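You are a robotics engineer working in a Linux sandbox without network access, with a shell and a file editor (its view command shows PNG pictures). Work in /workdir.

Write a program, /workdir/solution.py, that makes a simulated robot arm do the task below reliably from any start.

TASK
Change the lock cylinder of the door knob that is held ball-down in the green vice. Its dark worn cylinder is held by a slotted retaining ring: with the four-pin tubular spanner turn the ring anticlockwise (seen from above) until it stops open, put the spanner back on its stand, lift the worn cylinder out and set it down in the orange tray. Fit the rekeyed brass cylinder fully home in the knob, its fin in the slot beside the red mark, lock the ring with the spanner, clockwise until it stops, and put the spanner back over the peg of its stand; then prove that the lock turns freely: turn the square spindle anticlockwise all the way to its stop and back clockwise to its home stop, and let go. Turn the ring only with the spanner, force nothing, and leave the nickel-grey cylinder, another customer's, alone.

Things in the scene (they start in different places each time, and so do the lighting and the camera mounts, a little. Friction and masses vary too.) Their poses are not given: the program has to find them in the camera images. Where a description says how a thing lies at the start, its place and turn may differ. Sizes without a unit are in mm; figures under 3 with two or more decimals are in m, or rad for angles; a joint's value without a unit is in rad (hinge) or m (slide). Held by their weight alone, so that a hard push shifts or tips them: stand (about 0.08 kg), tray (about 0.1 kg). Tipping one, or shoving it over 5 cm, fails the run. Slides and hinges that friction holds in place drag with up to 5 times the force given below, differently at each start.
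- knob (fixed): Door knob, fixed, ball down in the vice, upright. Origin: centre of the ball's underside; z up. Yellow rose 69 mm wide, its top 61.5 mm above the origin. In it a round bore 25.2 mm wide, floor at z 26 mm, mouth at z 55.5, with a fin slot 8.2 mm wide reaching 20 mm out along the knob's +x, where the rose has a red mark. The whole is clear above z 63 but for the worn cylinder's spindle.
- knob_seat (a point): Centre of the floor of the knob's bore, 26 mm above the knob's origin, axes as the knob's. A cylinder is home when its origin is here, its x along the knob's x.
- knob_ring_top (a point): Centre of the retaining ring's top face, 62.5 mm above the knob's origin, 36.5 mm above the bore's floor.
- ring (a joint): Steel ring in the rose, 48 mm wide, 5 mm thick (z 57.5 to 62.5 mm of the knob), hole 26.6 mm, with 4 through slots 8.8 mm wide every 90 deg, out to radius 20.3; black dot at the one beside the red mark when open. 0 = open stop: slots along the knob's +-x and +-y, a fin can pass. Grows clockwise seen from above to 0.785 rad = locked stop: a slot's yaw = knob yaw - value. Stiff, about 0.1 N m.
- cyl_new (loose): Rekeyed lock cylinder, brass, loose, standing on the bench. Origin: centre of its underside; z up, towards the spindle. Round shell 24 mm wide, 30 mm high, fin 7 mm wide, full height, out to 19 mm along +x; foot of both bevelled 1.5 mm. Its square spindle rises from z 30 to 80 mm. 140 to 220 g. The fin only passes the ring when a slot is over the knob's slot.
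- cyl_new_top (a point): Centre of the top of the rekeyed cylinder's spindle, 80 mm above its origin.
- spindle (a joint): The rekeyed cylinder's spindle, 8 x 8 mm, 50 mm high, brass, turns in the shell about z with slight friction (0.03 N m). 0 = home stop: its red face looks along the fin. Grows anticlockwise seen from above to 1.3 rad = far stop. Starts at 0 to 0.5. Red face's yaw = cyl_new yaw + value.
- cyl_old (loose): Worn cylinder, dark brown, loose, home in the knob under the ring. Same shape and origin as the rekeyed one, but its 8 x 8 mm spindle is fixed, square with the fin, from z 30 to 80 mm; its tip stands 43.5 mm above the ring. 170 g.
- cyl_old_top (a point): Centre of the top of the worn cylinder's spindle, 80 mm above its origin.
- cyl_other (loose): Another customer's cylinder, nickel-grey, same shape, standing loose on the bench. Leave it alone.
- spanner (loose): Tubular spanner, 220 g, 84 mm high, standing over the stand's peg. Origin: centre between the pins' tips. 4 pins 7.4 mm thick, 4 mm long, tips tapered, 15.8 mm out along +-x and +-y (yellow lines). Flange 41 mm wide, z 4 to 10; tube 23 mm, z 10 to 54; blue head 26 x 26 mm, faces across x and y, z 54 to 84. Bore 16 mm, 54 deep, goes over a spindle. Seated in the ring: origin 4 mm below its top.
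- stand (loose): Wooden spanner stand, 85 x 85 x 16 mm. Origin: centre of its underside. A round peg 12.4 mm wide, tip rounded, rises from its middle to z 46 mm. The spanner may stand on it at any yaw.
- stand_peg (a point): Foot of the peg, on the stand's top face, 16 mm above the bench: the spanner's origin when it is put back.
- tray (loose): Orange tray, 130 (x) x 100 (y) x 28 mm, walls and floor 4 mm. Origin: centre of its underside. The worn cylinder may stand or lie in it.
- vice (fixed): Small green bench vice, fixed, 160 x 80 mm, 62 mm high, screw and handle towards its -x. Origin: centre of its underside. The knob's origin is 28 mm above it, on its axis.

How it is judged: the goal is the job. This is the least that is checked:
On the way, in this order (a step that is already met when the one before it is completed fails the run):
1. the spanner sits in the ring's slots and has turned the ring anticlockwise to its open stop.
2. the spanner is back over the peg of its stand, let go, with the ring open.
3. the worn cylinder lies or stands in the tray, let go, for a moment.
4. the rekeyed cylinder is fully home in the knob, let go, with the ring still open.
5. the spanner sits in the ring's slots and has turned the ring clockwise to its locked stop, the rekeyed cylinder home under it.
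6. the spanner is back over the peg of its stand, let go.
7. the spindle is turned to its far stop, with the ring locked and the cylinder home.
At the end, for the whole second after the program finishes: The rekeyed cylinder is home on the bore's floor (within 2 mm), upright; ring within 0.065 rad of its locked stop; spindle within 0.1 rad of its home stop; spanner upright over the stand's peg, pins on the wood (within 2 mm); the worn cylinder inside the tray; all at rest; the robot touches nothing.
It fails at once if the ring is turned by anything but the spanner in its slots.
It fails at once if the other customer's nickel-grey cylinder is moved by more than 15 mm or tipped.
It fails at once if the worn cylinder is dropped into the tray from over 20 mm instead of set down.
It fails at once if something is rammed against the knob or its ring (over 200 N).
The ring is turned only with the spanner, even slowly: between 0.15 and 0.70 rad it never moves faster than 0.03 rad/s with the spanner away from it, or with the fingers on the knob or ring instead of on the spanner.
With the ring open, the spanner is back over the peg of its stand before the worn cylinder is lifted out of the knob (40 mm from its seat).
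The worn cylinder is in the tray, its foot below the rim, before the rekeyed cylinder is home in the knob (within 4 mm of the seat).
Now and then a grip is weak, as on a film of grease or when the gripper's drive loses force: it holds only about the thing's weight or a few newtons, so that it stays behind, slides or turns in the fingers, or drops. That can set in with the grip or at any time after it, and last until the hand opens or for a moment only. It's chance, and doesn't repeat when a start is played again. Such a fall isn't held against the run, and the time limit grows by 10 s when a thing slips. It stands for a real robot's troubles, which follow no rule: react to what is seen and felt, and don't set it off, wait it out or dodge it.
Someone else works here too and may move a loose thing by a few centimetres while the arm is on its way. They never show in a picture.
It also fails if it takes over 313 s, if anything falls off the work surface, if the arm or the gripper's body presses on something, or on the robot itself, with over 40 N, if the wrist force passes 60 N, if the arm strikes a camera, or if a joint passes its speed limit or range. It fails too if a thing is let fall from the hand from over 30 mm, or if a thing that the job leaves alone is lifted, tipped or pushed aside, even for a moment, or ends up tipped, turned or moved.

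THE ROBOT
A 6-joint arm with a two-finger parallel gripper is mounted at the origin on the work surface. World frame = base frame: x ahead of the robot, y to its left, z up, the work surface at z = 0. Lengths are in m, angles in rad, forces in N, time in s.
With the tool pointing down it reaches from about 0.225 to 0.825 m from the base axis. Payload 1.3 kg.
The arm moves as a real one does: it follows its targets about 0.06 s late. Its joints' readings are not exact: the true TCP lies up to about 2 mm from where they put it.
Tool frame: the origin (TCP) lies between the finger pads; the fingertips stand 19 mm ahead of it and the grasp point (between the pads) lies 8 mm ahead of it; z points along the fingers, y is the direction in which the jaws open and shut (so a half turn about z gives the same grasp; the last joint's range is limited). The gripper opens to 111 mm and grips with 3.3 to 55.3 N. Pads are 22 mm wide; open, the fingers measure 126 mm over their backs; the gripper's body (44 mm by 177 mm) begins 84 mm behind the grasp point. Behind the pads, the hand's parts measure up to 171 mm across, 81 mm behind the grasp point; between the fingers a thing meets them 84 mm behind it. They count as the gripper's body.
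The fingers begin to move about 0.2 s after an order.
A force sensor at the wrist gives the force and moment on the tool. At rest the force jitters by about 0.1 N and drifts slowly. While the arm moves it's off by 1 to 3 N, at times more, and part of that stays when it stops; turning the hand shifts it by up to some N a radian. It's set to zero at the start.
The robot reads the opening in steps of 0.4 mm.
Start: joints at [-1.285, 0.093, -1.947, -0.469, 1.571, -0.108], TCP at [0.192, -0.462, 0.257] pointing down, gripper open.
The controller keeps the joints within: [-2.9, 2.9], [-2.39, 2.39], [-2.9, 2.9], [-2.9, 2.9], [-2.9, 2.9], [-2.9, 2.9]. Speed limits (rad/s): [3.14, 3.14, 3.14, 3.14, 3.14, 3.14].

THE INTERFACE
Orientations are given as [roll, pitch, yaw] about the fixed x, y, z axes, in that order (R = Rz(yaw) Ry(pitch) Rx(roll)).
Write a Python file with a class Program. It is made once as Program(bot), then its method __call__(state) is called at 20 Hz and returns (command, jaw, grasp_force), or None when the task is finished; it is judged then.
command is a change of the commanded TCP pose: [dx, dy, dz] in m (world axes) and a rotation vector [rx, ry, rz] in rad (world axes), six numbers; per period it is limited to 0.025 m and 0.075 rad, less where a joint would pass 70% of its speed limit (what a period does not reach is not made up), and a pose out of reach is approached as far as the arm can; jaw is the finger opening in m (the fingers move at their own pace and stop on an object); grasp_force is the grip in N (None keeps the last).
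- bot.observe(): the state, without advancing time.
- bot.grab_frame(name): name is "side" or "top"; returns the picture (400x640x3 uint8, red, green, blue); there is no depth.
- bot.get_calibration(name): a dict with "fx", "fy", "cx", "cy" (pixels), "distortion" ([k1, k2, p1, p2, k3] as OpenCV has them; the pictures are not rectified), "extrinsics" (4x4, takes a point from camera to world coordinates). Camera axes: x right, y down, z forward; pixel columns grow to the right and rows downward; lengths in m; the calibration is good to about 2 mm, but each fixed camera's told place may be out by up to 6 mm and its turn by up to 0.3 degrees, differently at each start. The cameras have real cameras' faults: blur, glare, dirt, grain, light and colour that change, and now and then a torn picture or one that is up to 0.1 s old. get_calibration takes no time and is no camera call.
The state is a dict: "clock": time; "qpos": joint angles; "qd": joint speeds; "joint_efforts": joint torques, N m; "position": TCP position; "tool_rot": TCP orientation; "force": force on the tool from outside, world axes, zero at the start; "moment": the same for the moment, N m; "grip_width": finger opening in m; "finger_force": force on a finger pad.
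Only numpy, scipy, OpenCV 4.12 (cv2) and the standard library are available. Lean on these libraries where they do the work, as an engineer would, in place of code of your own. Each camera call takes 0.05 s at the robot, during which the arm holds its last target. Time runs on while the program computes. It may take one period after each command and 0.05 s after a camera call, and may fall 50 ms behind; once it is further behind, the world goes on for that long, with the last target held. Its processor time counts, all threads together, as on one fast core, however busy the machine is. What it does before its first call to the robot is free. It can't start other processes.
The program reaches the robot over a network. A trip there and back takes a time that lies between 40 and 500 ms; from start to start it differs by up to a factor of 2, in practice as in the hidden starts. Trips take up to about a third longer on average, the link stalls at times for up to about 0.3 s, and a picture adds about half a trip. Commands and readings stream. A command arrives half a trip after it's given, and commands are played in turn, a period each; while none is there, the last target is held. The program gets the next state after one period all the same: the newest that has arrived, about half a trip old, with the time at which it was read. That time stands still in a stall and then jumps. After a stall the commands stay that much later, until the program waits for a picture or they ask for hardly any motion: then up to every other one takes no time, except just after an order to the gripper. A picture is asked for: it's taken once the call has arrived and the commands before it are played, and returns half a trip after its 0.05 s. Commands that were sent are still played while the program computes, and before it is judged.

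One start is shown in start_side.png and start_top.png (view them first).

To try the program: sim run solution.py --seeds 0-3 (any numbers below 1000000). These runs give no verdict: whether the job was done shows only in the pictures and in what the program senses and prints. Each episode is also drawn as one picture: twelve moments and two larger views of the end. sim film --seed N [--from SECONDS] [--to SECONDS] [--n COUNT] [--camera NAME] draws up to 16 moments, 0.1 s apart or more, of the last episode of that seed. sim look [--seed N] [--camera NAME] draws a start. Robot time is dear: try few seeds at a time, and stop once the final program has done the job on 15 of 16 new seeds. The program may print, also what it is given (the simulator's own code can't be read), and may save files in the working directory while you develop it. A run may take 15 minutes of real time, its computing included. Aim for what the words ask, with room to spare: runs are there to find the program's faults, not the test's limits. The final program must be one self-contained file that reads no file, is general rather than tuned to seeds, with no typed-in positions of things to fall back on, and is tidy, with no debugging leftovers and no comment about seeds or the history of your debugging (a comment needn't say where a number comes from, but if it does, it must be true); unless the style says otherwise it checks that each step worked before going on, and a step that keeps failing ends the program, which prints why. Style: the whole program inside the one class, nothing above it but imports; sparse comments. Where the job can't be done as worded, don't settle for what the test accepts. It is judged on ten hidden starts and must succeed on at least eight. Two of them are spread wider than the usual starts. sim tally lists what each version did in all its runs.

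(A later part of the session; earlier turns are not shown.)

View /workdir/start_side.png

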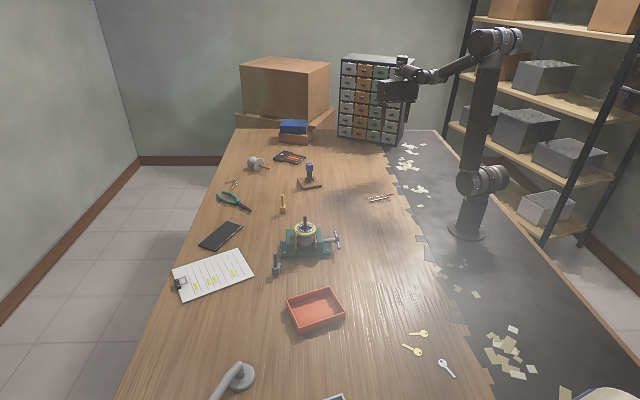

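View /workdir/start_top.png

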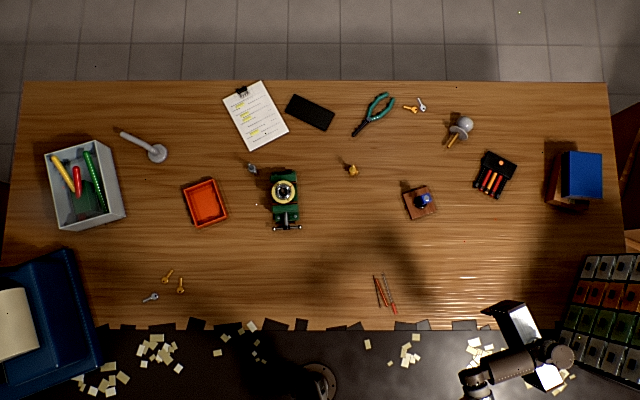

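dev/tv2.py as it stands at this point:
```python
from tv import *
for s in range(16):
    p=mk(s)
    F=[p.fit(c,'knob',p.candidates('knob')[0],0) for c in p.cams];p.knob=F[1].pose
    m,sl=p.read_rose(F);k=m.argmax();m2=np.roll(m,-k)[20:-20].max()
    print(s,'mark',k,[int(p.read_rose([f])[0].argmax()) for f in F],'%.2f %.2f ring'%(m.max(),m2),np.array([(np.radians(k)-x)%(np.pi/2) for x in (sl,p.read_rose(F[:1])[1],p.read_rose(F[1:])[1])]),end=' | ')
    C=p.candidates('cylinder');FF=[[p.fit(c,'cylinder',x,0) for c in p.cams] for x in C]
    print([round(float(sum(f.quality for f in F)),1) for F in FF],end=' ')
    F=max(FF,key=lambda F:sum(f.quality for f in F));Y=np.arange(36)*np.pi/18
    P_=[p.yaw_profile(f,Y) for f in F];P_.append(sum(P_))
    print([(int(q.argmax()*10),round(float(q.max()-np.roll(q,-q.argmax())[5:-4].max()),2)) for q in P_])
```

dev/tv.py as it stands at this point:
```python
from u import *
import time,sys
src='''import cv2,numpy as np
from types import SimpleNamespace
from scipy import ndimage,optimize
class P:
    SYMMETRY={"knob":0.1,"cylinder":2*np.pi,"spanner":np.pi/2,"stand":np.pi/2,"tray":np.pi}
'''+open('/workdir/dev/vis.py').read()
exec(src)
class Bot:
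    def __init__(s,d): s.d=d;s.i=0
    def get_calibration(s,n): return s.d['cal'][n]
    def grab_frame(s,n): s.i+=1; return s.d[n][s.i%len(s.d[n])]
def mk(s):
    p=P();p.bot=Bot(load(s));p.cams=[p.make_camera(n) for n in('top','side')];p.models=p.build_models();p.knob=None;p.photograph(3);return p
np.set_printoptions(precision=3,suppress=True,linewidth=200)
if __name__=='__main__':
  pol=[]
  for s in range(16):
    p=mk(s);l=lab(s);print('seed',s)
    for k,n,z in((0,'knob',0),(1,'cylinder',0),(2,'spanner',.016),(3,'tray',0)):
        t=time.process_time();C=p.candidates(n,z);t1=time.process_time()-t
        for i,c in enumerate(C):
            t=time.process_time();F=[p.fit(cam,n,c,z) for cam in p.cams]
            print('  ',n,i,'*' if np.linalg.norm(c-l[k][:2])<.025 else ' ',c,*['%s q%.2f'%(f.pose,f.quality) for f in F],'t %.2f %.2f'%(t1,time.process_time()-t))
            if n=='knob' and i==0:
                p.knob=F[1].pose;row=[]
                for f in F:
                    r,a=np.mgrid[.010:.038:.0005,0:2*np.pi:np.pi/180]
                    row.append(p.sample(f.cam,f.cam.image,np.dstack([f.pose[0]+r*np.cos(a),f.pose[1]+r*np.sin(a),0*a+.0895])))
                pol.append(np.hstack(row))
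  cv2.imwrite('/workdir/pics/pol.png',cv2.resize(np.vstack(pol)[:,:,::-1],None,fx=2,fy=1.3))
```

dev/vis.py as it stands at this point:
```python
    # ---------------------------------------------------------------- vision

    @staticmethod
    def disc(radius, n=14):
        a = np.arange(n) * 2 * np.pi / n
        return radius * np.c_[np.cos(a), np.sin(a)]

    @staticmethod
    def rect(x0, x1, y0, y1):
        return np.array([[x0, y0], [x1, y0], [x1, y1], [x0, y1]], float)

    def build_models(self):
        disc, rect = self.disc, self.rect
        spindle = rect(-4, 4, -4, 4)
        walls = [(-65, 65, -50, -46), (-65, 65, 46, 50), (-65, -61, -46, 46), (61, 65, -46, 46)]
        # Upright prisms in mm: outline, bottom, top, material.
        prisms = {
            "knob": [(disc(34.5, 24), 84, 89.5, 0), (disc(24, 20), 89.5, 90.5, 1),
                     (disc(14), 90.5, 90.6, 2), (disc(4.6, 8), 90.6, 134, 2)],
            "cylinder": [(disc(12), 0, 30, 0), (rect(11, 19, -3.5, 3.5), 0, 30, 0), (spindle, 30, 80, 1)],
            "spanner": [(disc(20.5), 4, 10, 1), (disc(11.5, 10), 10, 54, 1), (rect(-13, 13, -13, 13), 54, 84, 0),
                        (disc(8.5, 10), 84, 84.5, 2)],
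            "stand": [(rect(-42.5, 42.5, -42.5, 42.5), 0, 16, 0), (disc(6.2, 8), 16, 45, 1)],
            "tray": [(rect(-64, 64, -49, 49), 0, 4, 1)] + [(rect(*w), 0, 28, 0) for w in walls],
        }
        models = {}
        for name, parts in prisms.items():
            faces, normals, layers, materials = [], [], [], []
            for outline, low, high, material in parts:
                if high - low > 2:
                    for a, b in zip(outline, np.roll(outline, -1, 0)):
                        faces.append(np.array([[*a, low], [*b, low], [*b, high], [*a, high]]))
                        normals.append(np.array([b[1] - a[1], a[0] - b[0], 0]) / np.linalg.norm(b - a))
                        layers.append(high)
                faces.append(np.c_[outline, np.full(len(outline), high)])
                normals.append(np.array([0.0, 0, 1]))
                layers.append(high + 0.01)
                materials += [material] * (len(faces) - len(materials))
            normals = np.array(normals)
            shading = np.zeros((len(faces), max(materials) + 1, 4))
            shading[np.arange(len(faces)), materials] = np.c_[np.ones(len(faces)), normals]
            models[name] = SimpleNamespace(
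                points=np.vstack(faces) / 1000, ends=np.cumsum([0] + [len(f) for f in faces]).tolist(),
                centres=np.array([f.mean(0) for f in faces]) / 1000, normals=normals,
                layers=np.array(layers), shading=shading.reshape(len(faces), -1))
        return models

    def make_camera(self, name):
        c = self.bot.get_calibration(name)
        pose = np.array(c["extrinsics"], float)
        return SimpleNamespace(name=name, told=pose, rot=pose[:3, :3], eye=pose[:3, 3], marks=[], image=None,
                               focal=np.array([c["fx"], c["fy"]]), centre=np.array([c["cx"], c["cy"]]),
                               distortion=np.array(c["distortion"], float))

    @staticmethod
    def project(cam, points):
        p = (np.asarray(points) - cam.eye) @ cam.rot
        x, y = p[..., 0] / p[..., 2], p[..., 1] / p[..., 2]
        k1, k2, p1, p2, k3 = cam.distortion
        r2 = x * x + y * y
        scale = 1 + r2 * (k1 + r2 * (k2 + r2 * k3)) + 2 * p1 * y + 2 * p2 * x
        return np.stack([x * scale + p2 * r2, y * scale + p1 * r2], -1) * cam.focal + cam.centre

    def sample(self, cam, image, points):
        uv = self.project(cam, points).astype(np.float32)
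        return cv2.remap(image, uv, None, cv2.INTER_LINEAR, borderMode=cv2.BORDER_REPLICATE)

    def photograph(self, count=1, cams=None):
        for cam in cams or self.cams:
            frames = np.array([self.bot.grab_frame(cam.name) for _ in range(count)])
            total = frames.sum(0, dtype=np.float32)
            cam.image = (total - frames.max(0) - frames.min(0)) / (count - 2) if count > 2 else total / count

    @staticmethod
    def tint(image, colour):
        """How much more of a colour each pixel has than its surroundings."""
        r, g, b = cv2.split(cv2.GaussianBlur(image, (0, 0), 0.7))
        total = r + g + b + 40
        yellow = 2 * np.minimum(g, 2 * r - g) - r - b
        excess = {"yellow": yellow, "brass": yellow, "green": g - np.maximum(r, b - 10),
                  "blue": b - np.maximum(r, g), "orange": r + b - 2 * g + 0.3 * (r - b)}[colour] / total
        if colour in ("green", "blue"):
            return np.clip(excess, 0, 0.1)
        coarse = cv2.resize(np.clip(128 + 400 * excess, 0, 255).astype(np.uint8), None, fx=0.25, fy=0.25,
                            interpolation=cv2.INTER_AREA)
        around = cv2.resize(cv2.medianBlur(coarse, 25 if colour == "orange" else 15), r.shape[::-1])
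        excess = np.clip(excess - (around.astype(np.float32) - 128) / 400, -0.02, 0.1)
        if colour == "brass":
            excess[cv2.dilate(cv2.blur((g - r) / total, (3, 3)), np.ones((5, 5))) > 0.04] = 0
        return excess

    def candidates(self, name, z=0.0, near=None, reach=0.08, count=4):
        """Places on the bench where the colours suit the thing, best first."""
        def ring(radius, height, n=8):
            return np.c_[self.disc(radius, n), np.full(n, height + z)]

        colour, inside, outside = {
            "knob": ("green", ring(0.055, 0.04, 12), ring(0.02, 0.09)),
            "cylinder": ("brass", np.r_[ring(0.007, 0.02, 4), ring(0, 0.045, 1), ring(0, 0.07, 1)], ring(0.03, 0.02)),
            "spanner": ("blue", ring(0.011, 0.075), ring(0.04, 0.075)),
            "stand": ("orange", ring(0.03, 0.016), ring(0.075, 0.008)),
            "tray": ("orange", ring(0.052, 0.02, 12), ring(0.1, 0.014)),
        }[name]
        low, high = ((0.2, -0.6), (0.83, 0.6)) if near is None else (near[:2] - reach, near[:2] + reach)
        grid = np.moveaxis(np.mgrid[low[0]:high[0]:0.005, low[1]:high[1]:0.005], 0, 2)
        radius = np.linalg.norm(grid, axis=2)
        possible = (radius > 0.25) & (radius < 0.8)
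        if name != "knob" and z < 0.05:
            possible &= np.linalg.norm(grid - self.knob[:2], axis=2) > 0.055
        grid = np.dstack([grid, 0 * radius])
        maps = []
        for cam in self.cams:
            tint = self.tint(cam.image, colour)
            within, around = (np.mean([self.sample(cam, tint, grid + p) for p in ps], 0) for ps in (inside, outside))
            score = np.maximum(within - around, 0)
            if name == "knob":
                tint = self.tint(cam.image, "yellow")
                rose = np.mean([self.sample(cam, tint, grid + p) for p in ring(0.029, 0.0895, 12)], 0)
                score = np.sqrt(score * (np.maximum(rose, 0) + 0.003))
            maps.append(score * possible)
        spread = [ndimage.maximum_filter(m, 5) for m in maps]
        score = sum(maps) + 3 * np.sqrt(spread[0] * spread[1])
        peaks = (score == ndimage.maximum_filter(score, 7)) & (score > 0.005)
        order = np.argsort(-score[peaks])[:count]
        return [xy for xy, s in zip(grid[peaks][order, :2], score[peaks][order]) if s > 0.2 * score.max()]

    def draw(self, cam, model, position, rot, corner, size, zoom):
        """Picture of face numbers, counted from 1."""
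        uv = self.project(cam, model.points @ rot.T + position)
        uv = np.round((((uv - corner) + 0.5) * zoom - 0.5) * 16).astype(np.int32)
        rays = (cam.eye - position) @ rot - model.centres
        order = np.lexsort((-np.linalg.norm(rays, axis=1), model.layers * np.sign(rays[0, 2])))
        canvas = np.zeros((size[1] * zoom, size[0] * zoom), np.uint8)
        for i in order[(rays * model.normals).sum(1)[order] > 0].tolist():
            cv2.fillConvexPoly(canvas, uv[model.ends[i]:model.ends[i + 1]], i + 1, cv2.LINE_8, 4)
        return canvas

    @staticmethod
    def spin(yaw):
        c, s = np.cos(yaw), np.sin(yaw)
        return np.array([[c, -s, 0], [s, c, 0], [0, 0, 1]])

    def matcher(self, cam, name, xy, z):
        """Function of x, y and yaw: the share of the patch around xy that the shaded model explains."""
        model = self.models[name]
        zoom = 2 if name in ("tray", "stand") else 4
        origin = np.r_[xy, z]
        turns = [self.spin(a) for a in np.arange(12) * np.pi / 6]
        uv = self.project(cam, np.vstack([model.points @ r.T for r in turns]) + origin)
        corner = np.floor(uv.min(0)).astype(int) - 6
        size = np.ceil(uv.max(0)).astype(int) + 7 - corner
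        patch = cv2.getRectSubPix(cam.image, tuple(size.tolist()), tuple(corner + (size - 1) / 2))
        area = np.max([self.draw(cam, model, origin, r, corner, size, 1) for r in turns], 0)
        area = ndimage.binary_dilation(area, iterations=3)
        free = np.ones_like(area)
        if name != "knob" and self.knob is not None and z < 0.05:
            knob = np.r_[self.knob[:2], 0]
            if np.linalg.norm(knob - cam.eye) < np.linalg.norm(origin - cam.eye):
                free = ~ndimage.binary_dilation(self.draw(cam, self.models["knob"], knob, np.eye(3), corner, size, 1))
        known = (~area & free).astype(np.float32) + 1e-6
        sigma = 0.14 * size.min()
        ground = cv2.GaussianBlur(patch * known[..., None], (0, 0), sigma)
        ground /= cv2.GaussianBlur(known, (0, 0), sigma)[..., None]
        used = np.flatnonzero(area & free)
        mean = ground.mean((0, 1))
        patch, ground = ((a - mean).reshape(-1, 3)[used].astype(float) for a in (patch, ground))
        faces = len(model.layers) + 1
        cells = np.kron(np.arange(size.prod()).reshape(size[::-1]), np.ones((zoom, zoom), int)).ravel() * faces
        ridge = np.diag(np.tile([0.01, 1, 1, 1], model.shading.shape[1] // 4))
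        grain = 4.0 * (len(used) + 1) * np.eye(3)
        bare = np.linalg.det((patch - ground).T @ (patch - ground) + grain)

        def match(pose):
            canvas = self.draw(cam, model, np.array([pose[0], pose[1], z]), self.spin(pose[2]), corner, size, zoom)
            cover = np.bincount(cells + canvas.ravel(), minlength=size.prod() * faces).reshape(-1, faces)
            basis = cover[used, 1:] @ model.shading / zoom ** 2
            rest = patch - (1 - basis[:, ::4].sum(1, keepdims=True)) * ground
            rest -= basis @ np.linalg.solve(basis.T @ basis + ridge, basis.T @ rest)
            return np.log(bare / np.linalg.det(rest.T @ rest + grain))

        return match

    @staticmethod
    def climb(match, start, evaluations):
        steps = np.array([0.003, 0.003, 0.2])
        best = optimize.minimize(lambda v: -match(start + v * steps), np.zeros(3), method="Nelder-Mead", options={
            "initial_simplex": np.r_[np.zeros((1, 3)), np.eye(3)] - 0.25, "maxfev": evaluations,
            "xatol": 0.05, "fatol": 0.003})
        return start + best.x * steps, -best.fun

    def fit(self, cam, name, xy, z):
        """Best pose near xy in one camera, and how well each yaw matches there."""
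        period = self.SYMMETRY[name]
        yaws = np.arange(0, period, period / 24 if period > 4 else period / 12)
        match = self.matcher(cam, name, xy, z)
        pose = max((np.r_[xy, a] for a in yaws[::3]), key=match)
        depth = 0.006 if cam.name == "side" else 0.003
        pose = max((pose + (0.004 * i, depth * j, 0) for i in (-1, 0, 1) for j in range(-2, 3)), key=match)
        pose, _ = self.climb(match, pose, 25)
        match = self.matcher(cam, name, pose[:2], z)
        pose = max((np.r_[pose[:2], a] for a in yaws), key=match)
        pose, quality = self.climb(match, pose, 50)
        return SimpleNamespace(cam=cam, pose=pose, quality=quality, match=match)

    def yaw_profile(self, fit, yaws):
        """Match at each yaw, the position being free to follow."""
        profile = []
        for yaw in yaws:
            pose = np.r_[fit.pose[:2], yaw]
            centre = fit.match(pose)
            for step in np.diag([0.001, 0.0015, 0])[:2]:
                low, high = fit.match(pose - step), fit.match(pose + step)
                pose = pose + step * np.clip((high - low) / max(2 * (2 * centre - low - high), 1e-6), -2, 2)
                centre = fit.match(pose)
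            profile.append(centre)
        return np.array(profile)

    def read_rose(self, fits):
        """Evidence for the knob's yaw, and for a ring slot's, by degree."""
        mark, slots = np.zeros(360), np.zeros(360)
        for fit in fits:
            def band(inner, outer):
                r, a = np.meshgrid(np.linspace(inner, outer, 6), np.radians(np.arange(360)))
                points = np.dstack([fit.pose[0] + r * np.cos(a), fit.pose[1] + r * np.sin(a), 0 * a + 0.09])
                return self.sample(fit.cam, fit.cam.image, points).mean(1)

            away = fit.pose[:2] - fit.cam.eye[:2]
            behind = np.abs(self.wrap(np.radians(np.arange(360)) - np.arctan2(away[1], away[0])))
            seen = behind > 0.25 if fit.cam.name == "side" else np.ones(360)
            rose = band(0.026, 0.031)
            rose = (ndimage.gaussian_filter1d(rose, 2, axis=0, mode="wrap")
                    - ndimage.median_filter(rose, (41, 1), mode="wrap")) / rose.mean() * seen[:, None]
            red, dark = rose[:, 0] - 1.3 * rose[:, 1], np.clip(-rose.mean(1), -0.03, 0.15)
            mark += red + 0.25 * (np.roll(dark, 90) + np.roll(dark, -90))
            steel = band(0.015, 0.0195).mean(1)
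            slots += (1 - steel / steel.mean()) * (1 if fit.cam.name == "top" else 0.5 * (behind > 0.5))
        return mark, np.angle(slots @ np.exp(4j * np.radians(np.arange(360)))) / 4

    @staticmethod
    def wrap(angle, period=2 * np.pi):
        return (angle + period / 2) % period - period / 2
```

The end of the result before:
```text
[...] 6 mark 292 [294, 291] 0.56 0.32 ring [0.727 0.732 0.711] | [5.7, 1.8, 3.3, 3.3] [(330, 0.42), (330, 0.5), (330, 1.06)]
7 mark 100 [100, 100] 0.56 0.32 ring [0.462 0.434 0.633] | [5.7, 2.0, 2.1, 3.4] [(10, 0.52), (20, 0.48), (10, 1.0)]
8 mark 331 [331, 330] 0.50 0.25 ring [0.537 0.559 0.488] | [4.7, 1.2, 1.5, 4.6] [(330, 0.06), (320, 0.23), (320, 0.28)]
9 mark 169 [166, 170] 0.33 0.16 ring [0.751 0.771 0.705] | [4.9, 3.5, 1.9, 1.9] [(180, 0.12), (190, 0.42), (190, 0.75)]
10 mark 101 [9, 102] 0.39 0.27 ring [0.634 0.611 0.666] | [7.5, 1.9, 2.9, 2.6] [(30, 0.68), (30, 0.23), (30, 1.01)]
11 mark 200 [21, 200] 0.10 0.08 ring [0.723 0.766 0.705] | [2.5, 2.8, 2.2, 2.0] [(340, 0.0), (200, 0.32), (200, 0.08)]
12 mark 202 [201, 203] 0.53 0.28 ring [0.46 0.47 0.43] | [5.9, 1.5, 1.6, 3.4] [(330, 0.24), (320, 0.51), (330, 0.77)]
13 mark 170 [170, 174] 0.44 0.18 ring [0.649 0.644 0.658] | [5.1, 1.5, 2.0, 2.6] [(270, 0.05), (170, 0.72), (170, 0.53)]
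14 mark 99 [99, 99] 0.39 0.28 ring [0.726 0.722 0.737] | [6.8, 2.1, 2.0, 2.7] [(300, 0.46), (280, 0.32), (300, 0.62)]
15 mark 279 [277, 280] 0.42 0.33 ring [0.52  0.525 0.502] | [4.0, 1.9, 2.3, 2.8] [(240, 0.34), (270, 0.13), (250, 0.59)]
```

```bash
cd /workdir; python3 - <<'E'
s=open('dev/vis.py').read()
a=s.index("        score = sum(maps) + 3");b=s.index("    def draw")
s=s[:a]+'''        found = []
        for score in [sum(maps) + 3 * np.sqrt(spread[0] * spread[1])] + maps:
            peaks = (score == ndimage.maximum_filter(score, 7)) & (score > max(0.004, 0.3 * score.max()))
            for xy in grid[peaks][np.argsort(-score[peaks])[:count], :2]:
                if all(np.linalg.norm(xy - other) > 0.018 for other in found):
                    found.append(xy)
        return found

'''+s[b:]
s=s.replace("count=4)","count=2)").replace("1.3 * rose","1.1 * rose").replace("mark += red + 0.25","mark += red + 0.2")
open('dev/vis.py','w').write(s)
E
OMP_NUM_THREADS=1 python3 dev/tv2.py
cat > dev/e1_head.py <<'E'
import cv2,numpy as np,pickle
from types import SimpleNamespace
from scipy import ndimage,optimize
from scipy.spatial.transform import Rotation
class Program:
    SYMMETRY={"knob":0.1,"cylinder":2*np.pi,"spanner":np.pi/2,"stand":np.pi/2,"tray":np.pi}
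    def __init__(self,bot):
        self.bot=bot;self.models=self.build_models();self.cams=[self.make_camera(n) for n in('top','side')];self.knob=None
        self.job=self.run();self.log=[];self.jaw=.111;self.f=10;self.tag=''
    def __call__(self,st):
        self.st=st
        c=next(self.job,None)
        self.log.append((self.tag,st,self.cmd.copy(),self.jaw))
        if c is None:
            pickle.dump(self.log,open('/workdir/data/e.pkl','wb'));return None
        return c,self.jaw,self.f
    def wait(self,t):
        for _ in range(int(t*20)): yield np.zeros(6)
    def move(self,g,v=.25,w=1.):
        d=np.array(g)-self.cmd;n=int(max(np.linalg.norm(d[:3])/v*1.5,abs(d[3])/w*1.5,.3)*20)
        s=np.linspace(0,1,n+1);s=s*s*(3-2*s)
        for k in np.diff(s):
            self.cmd+=k*d;yield np.r_[k*d[:3],0,0,k*d[3]]
    def show(self,t):
        s=self.st;np.set_printoptions(precision=3,suppress=True,linewidth=200);self.tag=t
        print(t,'%.1f'%s['clock'],'err',((s['position']-self.cmd[:3])*1000).round(2),self.wrap(s['tool_rot']-[np.pi,0,self.cmd[3]]),'F',s['force'].round(1),s['moment'],'w %.1f ff %.1f'%(s['grip_width']*1000,s['finger_force']))
    def run(self):
        self.cmd=np.zeros(4)
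        self.photograph(2)
        F=[self.fit(c,'knob',self.candidates('knob')[0],0) for c in self.cams];self.knob=k=F[0].pose
        m,sl=self.read_rose(F);ky=self.wrap(np.radians(m.argmax()),np.pi/2)
        sp=self.fit(self.cams[0],'spanner',self.candidates('spanner',.016)[0],.016).pose
        yield from self.wait(.5)
        s=self.st;print(s,k,ky,sp)
        self.cmd=np.r_[s['position'],s['tool_rot'][2]]
        r=(Rotation.from_euler('xyz',[np.pi,0,self.cmd[3]])*Rotation.from_euler('xyz',s['tool_rot']).inv()).as_rotvec()
        yield np.r_[0,0,0,r]
        self.jaw=.04
        yield from self.move([k[0],k[1],.19,ky])
        for i in range(4):
            yield from self.wait(.5);self.show('above')
        yield from self.move([k[0],k[1],.128,ky],.08)
        yield from self.wait(1);self.show('down')
        self.jaw=0;self.f=6
        for i in range(4):
            yield from self.wait(.5);self.show('grip')
        ax=np.array([np.sin(ky),-np.cos(ky),0,0]);print('axis',ax)
        c=self.cmd.copy()
        for d in (1,2,3,2,1,0,-1,-2,-3,-2,-1,0):
            if np.linalg.norm(self.st['force'])>30: break
            yield from self.move(c+ax*d/1000);yield from self.wait(.7);self.show('d%d'%d)
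        self.jaw=.04;yield from self.wait(1);self.show('open')
        yield from self.move([k[0],k[1],.19,ky])
        self.jaw=.06;y=self.wrap(sp[2],np.pi/2)+.25
        yield from self.move([sp[0],sp[1],.19,y])
        yield from self.move([sp[0],sp[1],.094,y],.08)
        yield from self.wait(1);self.show('at sp')
        self.jaw=0
        for f in(4,4,10,25,50):
            self.f=f;yield from self.wait(.8);self.show('g%d'%f)
        self.jaw=.06;yield from self.wait(1)
        yield from self.move([sp[0],sp[1],.094,y-np.pi/2]);yield from self.wait(.6);self.show('turned')
        self.jaw=0
        for f in(10,10,50):
            self.f=f;yield from self.wait(.8);self.show('g%d'%f)
        c=self.cmd.copy()
        yield from self.move(c+[0,0,.015,0],.05);yield from self.wait(1);self.show('lift')
        for d in(2,1,0,-.5,-1,-1.5,-2,-3):
            if np.linalg.norm(self.st['force'])>20: break
            yield from self.move(c+[0,0,d/1000,0],.05);yield from self.wait(.7);self.show('z%.1f'%d)
        yield from self.wait(1.5);self.show('held')
        yield from self.move(c,.05);self.jaw=.06;yield from self.wait(1)
E
cat dev/e1_head.py dev/vis.py > dev/e1.py; sim run dev/e1.py --seeds 3
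```

```text
0 mark 53 [53, 54] 0.34 0.19 ring [0.656 0.667 0.454] | [6.6, 1.6, 2.5, 2.4] [(20, 0.6), (40, 0.1), (30, 0.75)]
1 mark 351 [352, 349] 0.29 0.16 ring [0.634 0.643 0.593] | [6.1, 1.7, 2.6, 2.0, 3.6] [(140, 0.01), (150, 0.08), (140, 0.22)]
2 mark 178 [178, 176] 0.26 0.13 ring [0.761 0.737 0.86 ] | [4.7, 1.6, 2.8] [(210, 0.03), (220, 0.34), (220, 0.4)]
3 mark 242 [242, 242] 0.36 0.20 ring [0.714 0.715 0.71 ] | [5.7, 2.2, 1.8, 3.1] [(60, 0.52), (60, 0.22), (60, 0.92)]
4 mark 219 [217, 220] 0.37 0.14 ring [0.664 0.678 0.635] | [5.1, 1.8, 1.9, 1.5] [(300, 0.48), (60, 0.0), (300, 0.49)]
5 mark 187 [187, 191] 0.12 0.07 ring [0.654 0.632 0.729] | [6.6, 2.6, 1.9, 2.8] [(350, 0.78), (100, 0.0), (350, 0.75)]
6 mark 292 [294, 291] 0.44 0.23 ring [0.727 0.732 0.711] | [5.7, 1.8, 1.8] [(330, 0.42), (330, 0.5), (330, 1.06)]
7 mark 100 [100, 100] 0.43 0.20 ring [0.462 0.434 0.633] | [5.7, 2.0, 2.2] [(10, 0.52), (20, 0.48), (10, 1.0)]
8 mark 330 [331, 329] 0.36 0.14 ring [0.52  0.541 0.471] | [4.7, 1.2, 1.2] [(330, 0.06), (320, 0.23), (320, 0.28)]
9 mark 169 [166, 170] 0.26 0.11 ring [0.751 0.771 0.705] | [4.9, 3.5, 1.6, 2.7] [(180, 0.12), (190, 0.42), (190, 0.75)]
10 mark 101 [99, 102] 0.30 0.19 ring [0.634 0.611 0.666] | [7.5, 1.9, 2.2, 1.9] [(30, 0.68), (30, 0.23), (30, 1.01)]
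11 mark 200 [21, 200] 0.08 0.05 ring [0.723 0.766 0.705] | [2.5, 2.8, 2.7, 2.6, 3.4] [(180, 0.0), (250, 0.4), (250, 0.4)]
12 mark 202 [201, 204] 0.39 0.18 ring [0.46 0.47 0.43] | [5.9, 1.5, 2.6] [(330, 0.24), (320, 0.51), (330, 0.77)]
13 mark 171 [170, 174] 0.32 0.11 ring [0.666 0.662 0.675] | [5.1, 1.5, 2.0, 2.1] [(270, 0.05), (170, 0.72), (170, 0.53)]
14 mark 99 [99, 99] 0.32 0.20 ring [0.726 0.722 0.737] | [6.8, 2.1, 2.5] [(300, 0.46), (280, 0.32), (300, 0.62)]
15 mark 279 [277, 280] 0.32 0.18 ring [0.52  0.525 0.502] | [4.0, 1.9, 2.3, 2.5, 3.3] [(240, 0.34), (270, 0.13), (250, 0.59)]
seed 3: ran (54.61 s, 0.26 s of it while the program computed)
  peaks (forces smoothed over 0.04 s; joint_speed as a share of its limit): {'wrist_N': 9.06, 'joint_speed': 0.32}; upsets: ['tray was moved 25 mm at 4.7 s']
  printed:
    {'clock': 2.4417, 'qpos': array([-1.2851709 ,  0.10424681, -1.95422439, -0.45915462,  1.57362184,
           -0.10761078]), 'qd': array([ 0.00181973, -0.00208879,  0.00330475, -0.00620223, -0.00105613,
           -0.00057503]), 'joint_efforts': array([-4.59305524e-03, -1.05783975e+01,  8.01759497e+00, -1.82799937e+00,
           -3.44919840e-02, -8.99271355e-03]), 'position': array([ 0.19098796, -0.45773885,  0.24707504]), 'tool_rot': array([-3.13571954,  0.02805177, -1.17751803]), 'force': array([-0.17531839, -0.36011507, -0.85850366]), 'moment': array([ 0.00340142, -0.00364784, -0.00703825]), 'finger_force': 0.0, 'grip_width': 0.111168} [ 0.57590396 -0.03608166  0.14825988] -0.48869219055841207 [0.55058388 0.32400258 0.3611399 ]
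    above 6.4 err [ 0.9  -3.41 10.38] [-0.006 -0.028  0.002] F [-0.2  0.2 -0.9] [ 0.036  0.023 -0.03 ] w 40.1 ff 0.0
    above 6.9 err [ 0.88 -3.47 10.37] [-0.006 -0.028  0.002] F [-0.4  0.1 -0.7] [ 0.045  0.04  -0.012] w 40.1 ff 0.0
    above 7.3 err [ 0.88 -3.48 10.36] [-0.006 -0.028  0.002] F [-0.4  0.  -0.8] [ 0.033  0.016 -0.01 ] w 40.1 ff 0.0
    above 7.8 err [ 0.84 -3.93 10.35] [-0.006 -0.028  0.001] F [-0.4 -0.1 -0.9] [0.036 0.025 0.005] w 40.1 ff 0.0
    down 10.0 err [ 0.92 -4.18 10.43] [-0.006 -0.028  0.   ] F [-0.4  0.3 -1.1] [0.049 0.034 0.005] w 40.1 ff 0.0
    grip 10.5 err [ 0.96 -4.19 10.49] [-0.006 -0.028  0.   ] F [-0.6  0.1 -0.8] [0.046 0.027 0.006] w 40.1 ff 0.0
    grip 11.0 err [ 1.91 -1.79 11.2 ] [ 0.004 -0.028 -0.003] F [1.  2.6 1. ] [ 0.576 -0.274 -0.012] w 8.1 ff 6.0
    grip 11.6 err [ 1.91 -1.79 11.21] [ 0.004 -0.028 -0.003] F [1.  2.5 0.7] [ 0.551 -0.282  0.01 ] w 8.1 ff 6.0
    grip 12.0 err [ 1.91 -1.79 11.21] [ 0.004 -0.028 -0.003] F [1.  2.6 0.7] [ 0.548 -0.283  0.009] w 8.1 ff 6.0
    axis [-0.469 -0.883  0.     0.   ]
    d1 13.0 err [ 2.2  -1.18 11.25] [ 0.    -0.03   0.003] F [2.3 4.6 1.8] [ 0.944 -0.549  0.004] w 8.5 ff 6.1
    d2 14.0 err [ 2.58 -0.28 11.24] [ 0.    -0.03   0.005] F [2.6 4.6 2.5] [ 0.953 -0.614 -0.026] w 8.5 ff 6.1
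    d3 14.9 err [ 2.98  0.52 11.23] [ 0.002 -0.029  0.006] F [2.8 5.2 3.1] [ 1.06  -0.682 -0.006] w 8.5 ff 6.1
    d2 16.0 err [ 2.51 -0.36 11.23] [ 0.002 -0.029  0.006] F [2.9 5.3 3.1] [ 1.067 -0.689 -0.01 ] w 8.5 ff 6.1
    d1 17.0 err [ 2.04 -1.25 11.22] [ 0.002 -0.029  0.004] F [2.8 5.3 3.1] [ 1.061 -0.667 -0.017] w 8.5 ff 6.1
    d0 18.0 err [ 1.57 -2.14 11.23] [ 0.002 -0.029  0.002] F [2.8 5.2 3.1] [ 1.05  -0.684 -0.001] w 8.5 ff 6.1
    d-1 19.0 err [ 1.09 -3.03 11.23] [ 0.002 -0.029  0.001] F [2.9 5.3 3.2] [ 1.06  -0.654 -0.014] w 8.5 ff 6.1
    d-2 20.0 err [ 0.61 -3.86 11.23] [ 0.001 -0.03  -0.   ] F [2.9 4.9 3.2] [ 0.973 -0.654 -0.007] w 8.5 ff 6.1
    d-3 21.0 err [ 0.04 -4.6  11.21] [-0.001 -0.03  -0.001] F [2.8 4.3 3.4] [ 0.866 -0.644  0.016] w 8.5 ff 6.1
    d-2 22.1 err [ 0.51 -3.71 11.21] [-0.001 -0.03  -0.001] F [2.9 4.2 3.5] [ 0.856 -0.644 -0.005] w 8.5 ff 6.1
    d-1 23.1 err [ 0.98 -2.82 11.21] [-0.001 -0.03   0.001] F [3.  4.1 3.6] [ 0.87  -0.657  0.006] w 8.5 ff 6.1
    d0 24.0 err [ 1.45 -1.93 11.21] [-0.001 -0.03   0.002] F [3.1 4.3 3.6] [ 0.863 -0.649 -0.007] w 8.5 ff 6.1
    open 25.0 err [-1.38 -8.3   8.9 ] [-0.021 -0.028 -0.002] F [-0.4  0.5 -1.3] [ 0.065  0.034 -0.004] w 40.1 ff 0.0
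    at sp 30.4 err [ 0.93 -4.05 10.41] [-0.006 -0.028  0.001] F [-0.4 -0.1 -0.6] [0.025 0.026 0.   ] w 59.8 ff 0.0
    g4 31.1 err [ 0.31 -2.77 10.53] [-0.004 -0.029  0.002] F [-0.6  0.3 -0.5] [0.106 0.063 0.   ] w 29.3 ff 3.7
    g4 31.9 err [ 0.31 -2.78 10.53] [-0.004 -0.029  0.003] F [-0.6  0.1 -0.7] [0.05  0.044 0.009] w 29.3 ff 3.7
    g10 32.7 err [ 0.32 -2.77 10.53] [-0.004 -0.029  0.003] F [-0.6  0.1 -0.7] [0.082 0.007 0.013] w 28.9 ff 9.3
    g25 33.5 err [ 0.31 -2.75 10.53] [-0.004 -0.029  0.003] F [-0.6  0.3 -0.7] [0.072 0.006 0.017] w 28.6 ff 23.5
    g50 34.3 err [ 0.32 -2.74 10.53] [-0.004 -0.029  0.003] F [-0.4  0.4 -0.7] [ 0.101 -0.021  0.02 ] w 27.8 ff 47.1
    turned 38.3 err [ 0.21 -4.41  9.71] [-0.007 -0.028  0.003] F [-0.1 -0.3 -0.7] [ 0.044  0.005 -0.016] w 59.8 ff 0.0
    g10 39.0 err [ 1.12 -3.85 10.7 ] [-0.005 -0.028 -0.   ] F [ 0.1 -0.1 -0.4] [ 0.129 -0.037 -0.015] w 29.7 ff 0.2
    g10 39.9 err [ 0.99 -3.79 10.7 ] [-0.005 -0.029  0.001] F [ 0.2 -0.  -0.3] [0.02  0.005 0.004] w 28.2 ff 9.5
    g50 40.7 err [ 0.99 -3.82 10.7 ] [-0.006 -0.03   0.005] F [ 0.2 -0.1 -0.2] [0.014 0.025 0.011] w 27.4 ff 47.4
    lift 42.1 err [ 0.37 -3.79 10.1 ] [-0.007 -0.028  0.001] F [-0.2 -0.  -3. ] [ 0.022  0.055 -0.007] w 27.4 ff 47.4
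    z2.0 43.2 err [ 1.32 -3.35 11.62] [-0.003 -0.028  0.001] F [ 0.5  0.3 -2.5] [ 0.062 -0.038 -0.014] w 27.4 ff 47.4
    z1.0 44.2 err [ 0.85 -4.02 10.34] [-0.006 -0.028  0.   ] F [-0.2  0.3 -2.9] [0.104 0.009 0.004] w 27.4 ff 47.4
    z0.0 45.2 err [ 1.2  -4.05 10.76] [-0.005 -0.028  0.   ] F [-0.2  0.2 -1.9] [ 0.034  0.04  -0.009] w 27.4 ff 47.4
    z-0.5 46.2 err [ 1.42 -4.09 11.14] [-0.004 -0.029  0.   ] F [-0.7  0.1  1.5] [-0.057  0.158 -0.   ] w 27.4 ff 47.4
    z-1.0 47.2 err [ 1.67 -4.12 11.52] [-0.004 -0.031  0.001] F [-0.9  0.1  5.1] [-0.107  0.301 -0.017] w 27.4 ff 47.4
    z-1.5 48.2 err [ 1.75 -4.16 12.03] [-0.003 -0.031  0.001] F [-1.2 -0.   5. ] [-0.122  0.328 -0.012] w 27.4 ff 47.4
    z-2.0 49.2 err [ 2.27 -4.19 12.47] [-0.002 -0.033  0.001] F [-1.6 -0.2  6.7] [-0.202  0.455 -0.014] w 27.4 ff 47.4
    z-3.0 50.1 err [ 2.86 -4.23 13.44] [-0.    -0.035  0.001] F [-2.  -0.4  8.3] [-0.242  0.508 -0.036] w 27.4 ff 47.4
    held 51.7 err [ 2.86 -4.22 13.44] [-0.    -0.035  0.001] F [-2.  -0.3  8.3] [-0.218  0.514 -0.011] w 27.4 ff 47.4
seed 3 drawn, picture: /workdir/pics/film_17_3.png
1 run
```

```bash
cd /workdir; python3 -c "import matplotlib; print(matplotlib.__version__)"; cat > dev/pl.py <<'E'
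import pickle,sys,numpy as np,cv2
def plot(t,rows,fn='/workdir/pics/p.png',W=1800,H=170):
    im=np.full((H*len(rows)+20,W,3),255,np.uint8);C=[(0,0,220),(0,150,0),(220,0,0),(0,170,200),(200,0,200),(0,0,0)]
    X=lambda x:70+(x-t[0])/(t[-1]-t[0])*(W-80)
    for x in np.arange(np.ceil(t[0]),t[-1],max(1,int((t[-1]-t[0])/30))):
        cv2.line(im,(int(X(x)),0),(int(X(x)),H*len(rows)),(230,230,230));cv2.putText(im,'%d'%x,(int(X(x))-8,H*len(rows)+14),0,.4,(0,0,0))
    for i,(n,Y) in enumerate(rows):
        Y=np.array(Y,float).reshape(len(t),-1);lo,hi=Y.min(),Y.max()+1e-9;f=lambda y:H*i+H-10-(y-lo)/(hi-lo)*(H-20)
        for y in np.linspace(lo,hi,5):
            cv2.line(im,(70,int(f(y))),(W,int(f(y))),(225,225,225));cv2.putText(im,'%.4g'%y,(0,int(f(y))+4),0,.4,(0,0,0))
        for j in range(Y.shape[1]): cv2.polylines(im,[np.c_[X(t),f(Y[:,j])].astype(np.int32)],False,C[j],1,cv2.LINE_AA)
        cv2.putText(im,n,(80,H*i+22),0,.55,(0,0,0))
    cv2.imwrite(fn,im)
if __name__=='__main__':
    L=pickle.load(open(sys.argv[1],'rb'))
    if isinstance(L,dict):L=L['log']
    a,b=map(float,sys.argv[2:4]);L=[l for l in L if a<=l[1]['clock']<=b]
    g=lambda k:np.array([l[1][k] for l in L]);t=g('clock');c=np.array([l[2] for l in L]);w=lambda x:(x+np.pi)%(2*np.pi)-np.pi
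    p=g('position');m=np.median(p,0)
    plot(t,[('xy meas(r,g) cmd(b,y)',np.clip(np.c_[p[:,:2]-m[:2],c[:,:2]-m[:2]]*1000,-12,12)),('z',np.c_[p[:,2],c[:,2]]*1000),('err',np.clip((p-c[:,:3])*1000,-14,14)),('roterr',np.clip(w(g('tool_rot')-np.c_[0*t+np.pi,0*t,c[:,3]]),-.1,.1)),('yaw',np.unwrap(g('tool_rot')[:,2])),('F',g('force')),('M',g('moment')),('w,ff',np.c_[g('grip_width')*1000,g('finger_force')])],H=150)
E
python3 dev/pl.py data/e.pkl 2.6 60
python3 - <<'E'
import pickle,numpy as np
np.set_printoptions(precision=4,suppress=True,linewidth=200)
L=pickle.load(open('/workdir/data/e.pkl','rb'))
for l in L[:520:12]: print('%.1f'%l[1]['clock'],l[0],l[1]['qpos'],l[1]['joint_efforts'].round(2))
E
```

View /workdir/pics/p.png

View /workdir/pics/film_17_3.png

```text
0.0  [-1.2853  0.1039 -1.9538 -0.4596  1.5732 -0.1076] [ -0.   -10.66   8.07  -1.82   0.01  -0.  ]
2.5  [-1.2852  0.1044 -1.9544 -0.4589  1.5736 -0.1076] [  0.02 -10.63   8.09  -1.86   0.03  -0.  ]
3.1  [-1.267   0.0804 -1.9867 -0.5153  1.567  -0.1004] [  1.66 -16.13   5.78  -3.18   0.05   0.14]
3.7  [-1.1254  0.0249 -2.0645 -0.5466  1.5697 -0.0502] [  1.97 -14.98   5.78  -3.13   0.03   0.08]
4.3  [-0.8378 -0.001  -2.133  -0.5922  1.5631  0.0747] [ 1.81 -4.95  5.75 -3.18 -0.11  0.09]
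5.0  [-0.5087  0.0825 -2.1008 -0.6377  1.5665  0.2207] [ 1.73 -3.71 11.51 -3.15 -0.16  0.11]
5.5  [-0.2698  0.228  -1.966  -0.6486  1.5643  0.3052] [ 1.64 -5.51 11.51 -2.23 -0.1   0.09]
6.2  [-0.1593  0.3316 -1.8474 -0.6329  1.5566  0.3299] [ 1.54 -7.39 11.35 -1.14 -0.14  0.15]
6.7 above [-0.1562  0.3367 -1.8409 -0.6313  1.5561  0.3308] [-0.08 -7.56 11.51 -1.14 -0.15  0.14]
7.3 above [-0.1562  0.3367 -1.8409 -0.6313  1.556   0.3308] [-1.38 -7.71 11.57 -1.15 -0.14  0.12]
7.9 above [-0.1571  0.3367 -1.8409 -0.6313  1.5561  0.3308] [-1.68 -7.9  11.7  -0.99 -0.15  0.09]
8.5 above [-0.1574  0.3504 -1.8469 -0.6583  1.5561  0.3308] [-1.47 -6.79  5.01 -2.99 -0.1   0.07]
9.1 above [-0.1574  0.4211 -1.9076 -0.7822  1.5561  0.3308] [-1.09 -7.85  4.98 -3.16 -0.09  0.11]
9.7 above [-0.1574  0.4384 -1.918  -0.8104  1.5561  0.3308] [-0.71 -8.29  4.87 -2.97 -0.06  0.06]
10.3 down [-0.1575  0.4383 -1.9179 -0.8105  1.556   0.3308] [-0.19 -8.49  4.89 -2.62 -0.07  0.06]
10.9 grip [-0.1562  0.4379 -1.9172 -0.8119  1.5649  0.3362] [ 0.05 -8.69  4.91 -1.89 -0.49 -0.15]
11.6 grip [-0.1564  0.4379 -1.9172 -0.8119  1.5653  0.3356] [ 0.02 -8.75  4.94 -1.84 -0.54 -0.2 ]
12.1 grip [-0.1564  0.4379 -1.9172 -0.8119  1.5653  0.3356] [ 0.05 -8.71  4.95 -1.86 -0.49 -0.19]
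12.8 grip [-0.1559  0.4379 -1.9174 -0.8123  1.5631  0.3307] [-2.28 -9.71  3.59 -1.36 -1.11 -0.18]
13.3 d1 [-0.1555  0.4377 -1.9179 -0.8129  1.5615  0.3299] [-3.68 -9.93  3.1  -0.78 -1.38 -0.12]
13.9 d1 [-0.1555  0.4375 -1.9184 -0.8134  1.5615  0.3283] [ -4.58 -10.78   2.78  -1.02  -1.35  -0.18]
14.6 d2 [-0.156   0.4375 -1.9186 -0.8137  1.5625  0.3275] [ -4.76 -11.56   2.56  -1.07  -1.32  -0.19]
14.9 d3 [-0.1562  0.4373 -1.9188 -0.8139  1.563   0.3268] [ -5.06 -11.73   2.32  -1.22  -1.3   -0.16]
15.7 d3 [-0.1562  0.4373 -1.9188 -0.8139  1.5631  0.3268] [ -4.01 -10.74   3.18  -0.98  -1.31   0.11]
16.4 d2 [-0.1562  0.4373 -1.9188 -0.8139  1.5631  0.3268] [ -4.07 -10.8    3.17  -0.96  -1.31   0.09]
16.9 d2 [-0.1562  0.4373 -1.9188 -0.8139  1.563   0.3283] [-3.03 -9.97  3.9  -0.74 -1.32  0.08]
17.5 d1 [-0.1562  0.4373 -1.9188 -0.8139  1.563   0.3289] [-2.31 -9.3   4.33 -0.66 -1.33  0.11]
18.1 d0 [-0.1563  0.4373 -1.9188 -0.8139  1.563   0.33  ] [-2.17 -9.    4.69 -0.52 -1.36  0.06]
18.7 d0 [-0.1563  0.4373 -1.9189 -0.8139  1.563   0.3315] [-1.14 -8.06  5.42 -0.27 -1.36  0.1 ]
19.3 d-1 [-0.1563  0.4373 -1.9189 -0.8139  1.563   0.3316] [-1.14 -8.11  5.38 -0.32 -1.32  0.09]
19.9 d-1 [-0.1558  0.4373 -1.9188 -0.8139  1.5619  0.3331] [-0.56 -7.23  6.15 -0.07 -1.3   0.06]
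20.5 d-2 [-0.1554  0.4373 -1.9188 -0.8135  1.5611  0.3339] [-0.39 -6.41  6.72 -0.09 -1.33  0.14]
21.1 d-3 [-0.1548  0.4373 -1.9188 -0.8133  1.5599  0.3347] [-0.32 -6.34  6.93 -0.12 -1.25  0.12]
21.8 d-3 [-0.1549  0.4373 -1.9188 -0.8133  1.5599  0.3347] [-1.33 -7.28  6.14 -0.31 -1.23 -0.2 ]
22.3 d-2 [-0.1549  0.4373 -1.9188 -0.8133  1.5599  0.3347] [-1.28 -7.23  6.16 -0.31 -1.23 -0.13]
22.9 d-2 [-0.1548  0.4373 -1.9188 -0.8133  1.56    0.3331] [-2.2  -8.21  5.37 -0.54 -1.28 -0.2 ]
23.5 d-1 [-0.1548  0.4373 -1.9188 -0.8133  1.56    0.3325] [-3.08 -8.81  4.93 -0.76 -1.25 -0.17]
24.1 d0 [-0.1548  0.4373 -1.9188 -0.8133  1.56    0.3315] [-3.21 -9.06  4.65 -0.83 -1.24 -0.17]
24.7 d0 [-0.1583  0.4386 -1.9209 -0.808   1.5427  0.3306] [-1.56 -8.8   5.26 -1.23 -0.2  -0.09]
25.4 open [-0.1602  0.4382 -1.9204 -0.8076  1.5419  0.3305] [ -1.56 -14.93  10.41  -1.06   0.09  -0.12]
25.9 open [-0.1527  0.3386 -1.8433 -0.6302  1.5343  0.3156] [  3.67 -20.81   6.59  -2.38   0.3   -0.08]
26.5 open [ 0.0108  0.3249 -1.858  -0.638   1.5564  0.2028] [  1.56 -19.19   5.96  -3.15   0.15  -0.06]
27.1 open [ 0.2768  0.3661 -1.7908 -0.6196  1.5671 -0.0084] [ 1.68 -7.61 11.6  -1.17  0.12 -0.12]
27.8 open [ 0.4355  0.4521 -1.6621 -0.5728  1.5699 -0.1604] [ 1.33 -9.09 11.66 -1.17  0.04 -0.14]
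Traceback (most recent call last):
  File "<string>", line 1, in <module>
    import matplotlib; print(matplotlib.__version__)
    ^^^^^^^^^^^^^^^^^
ModuleNotFoundError: No module named 'matplotlib'
```

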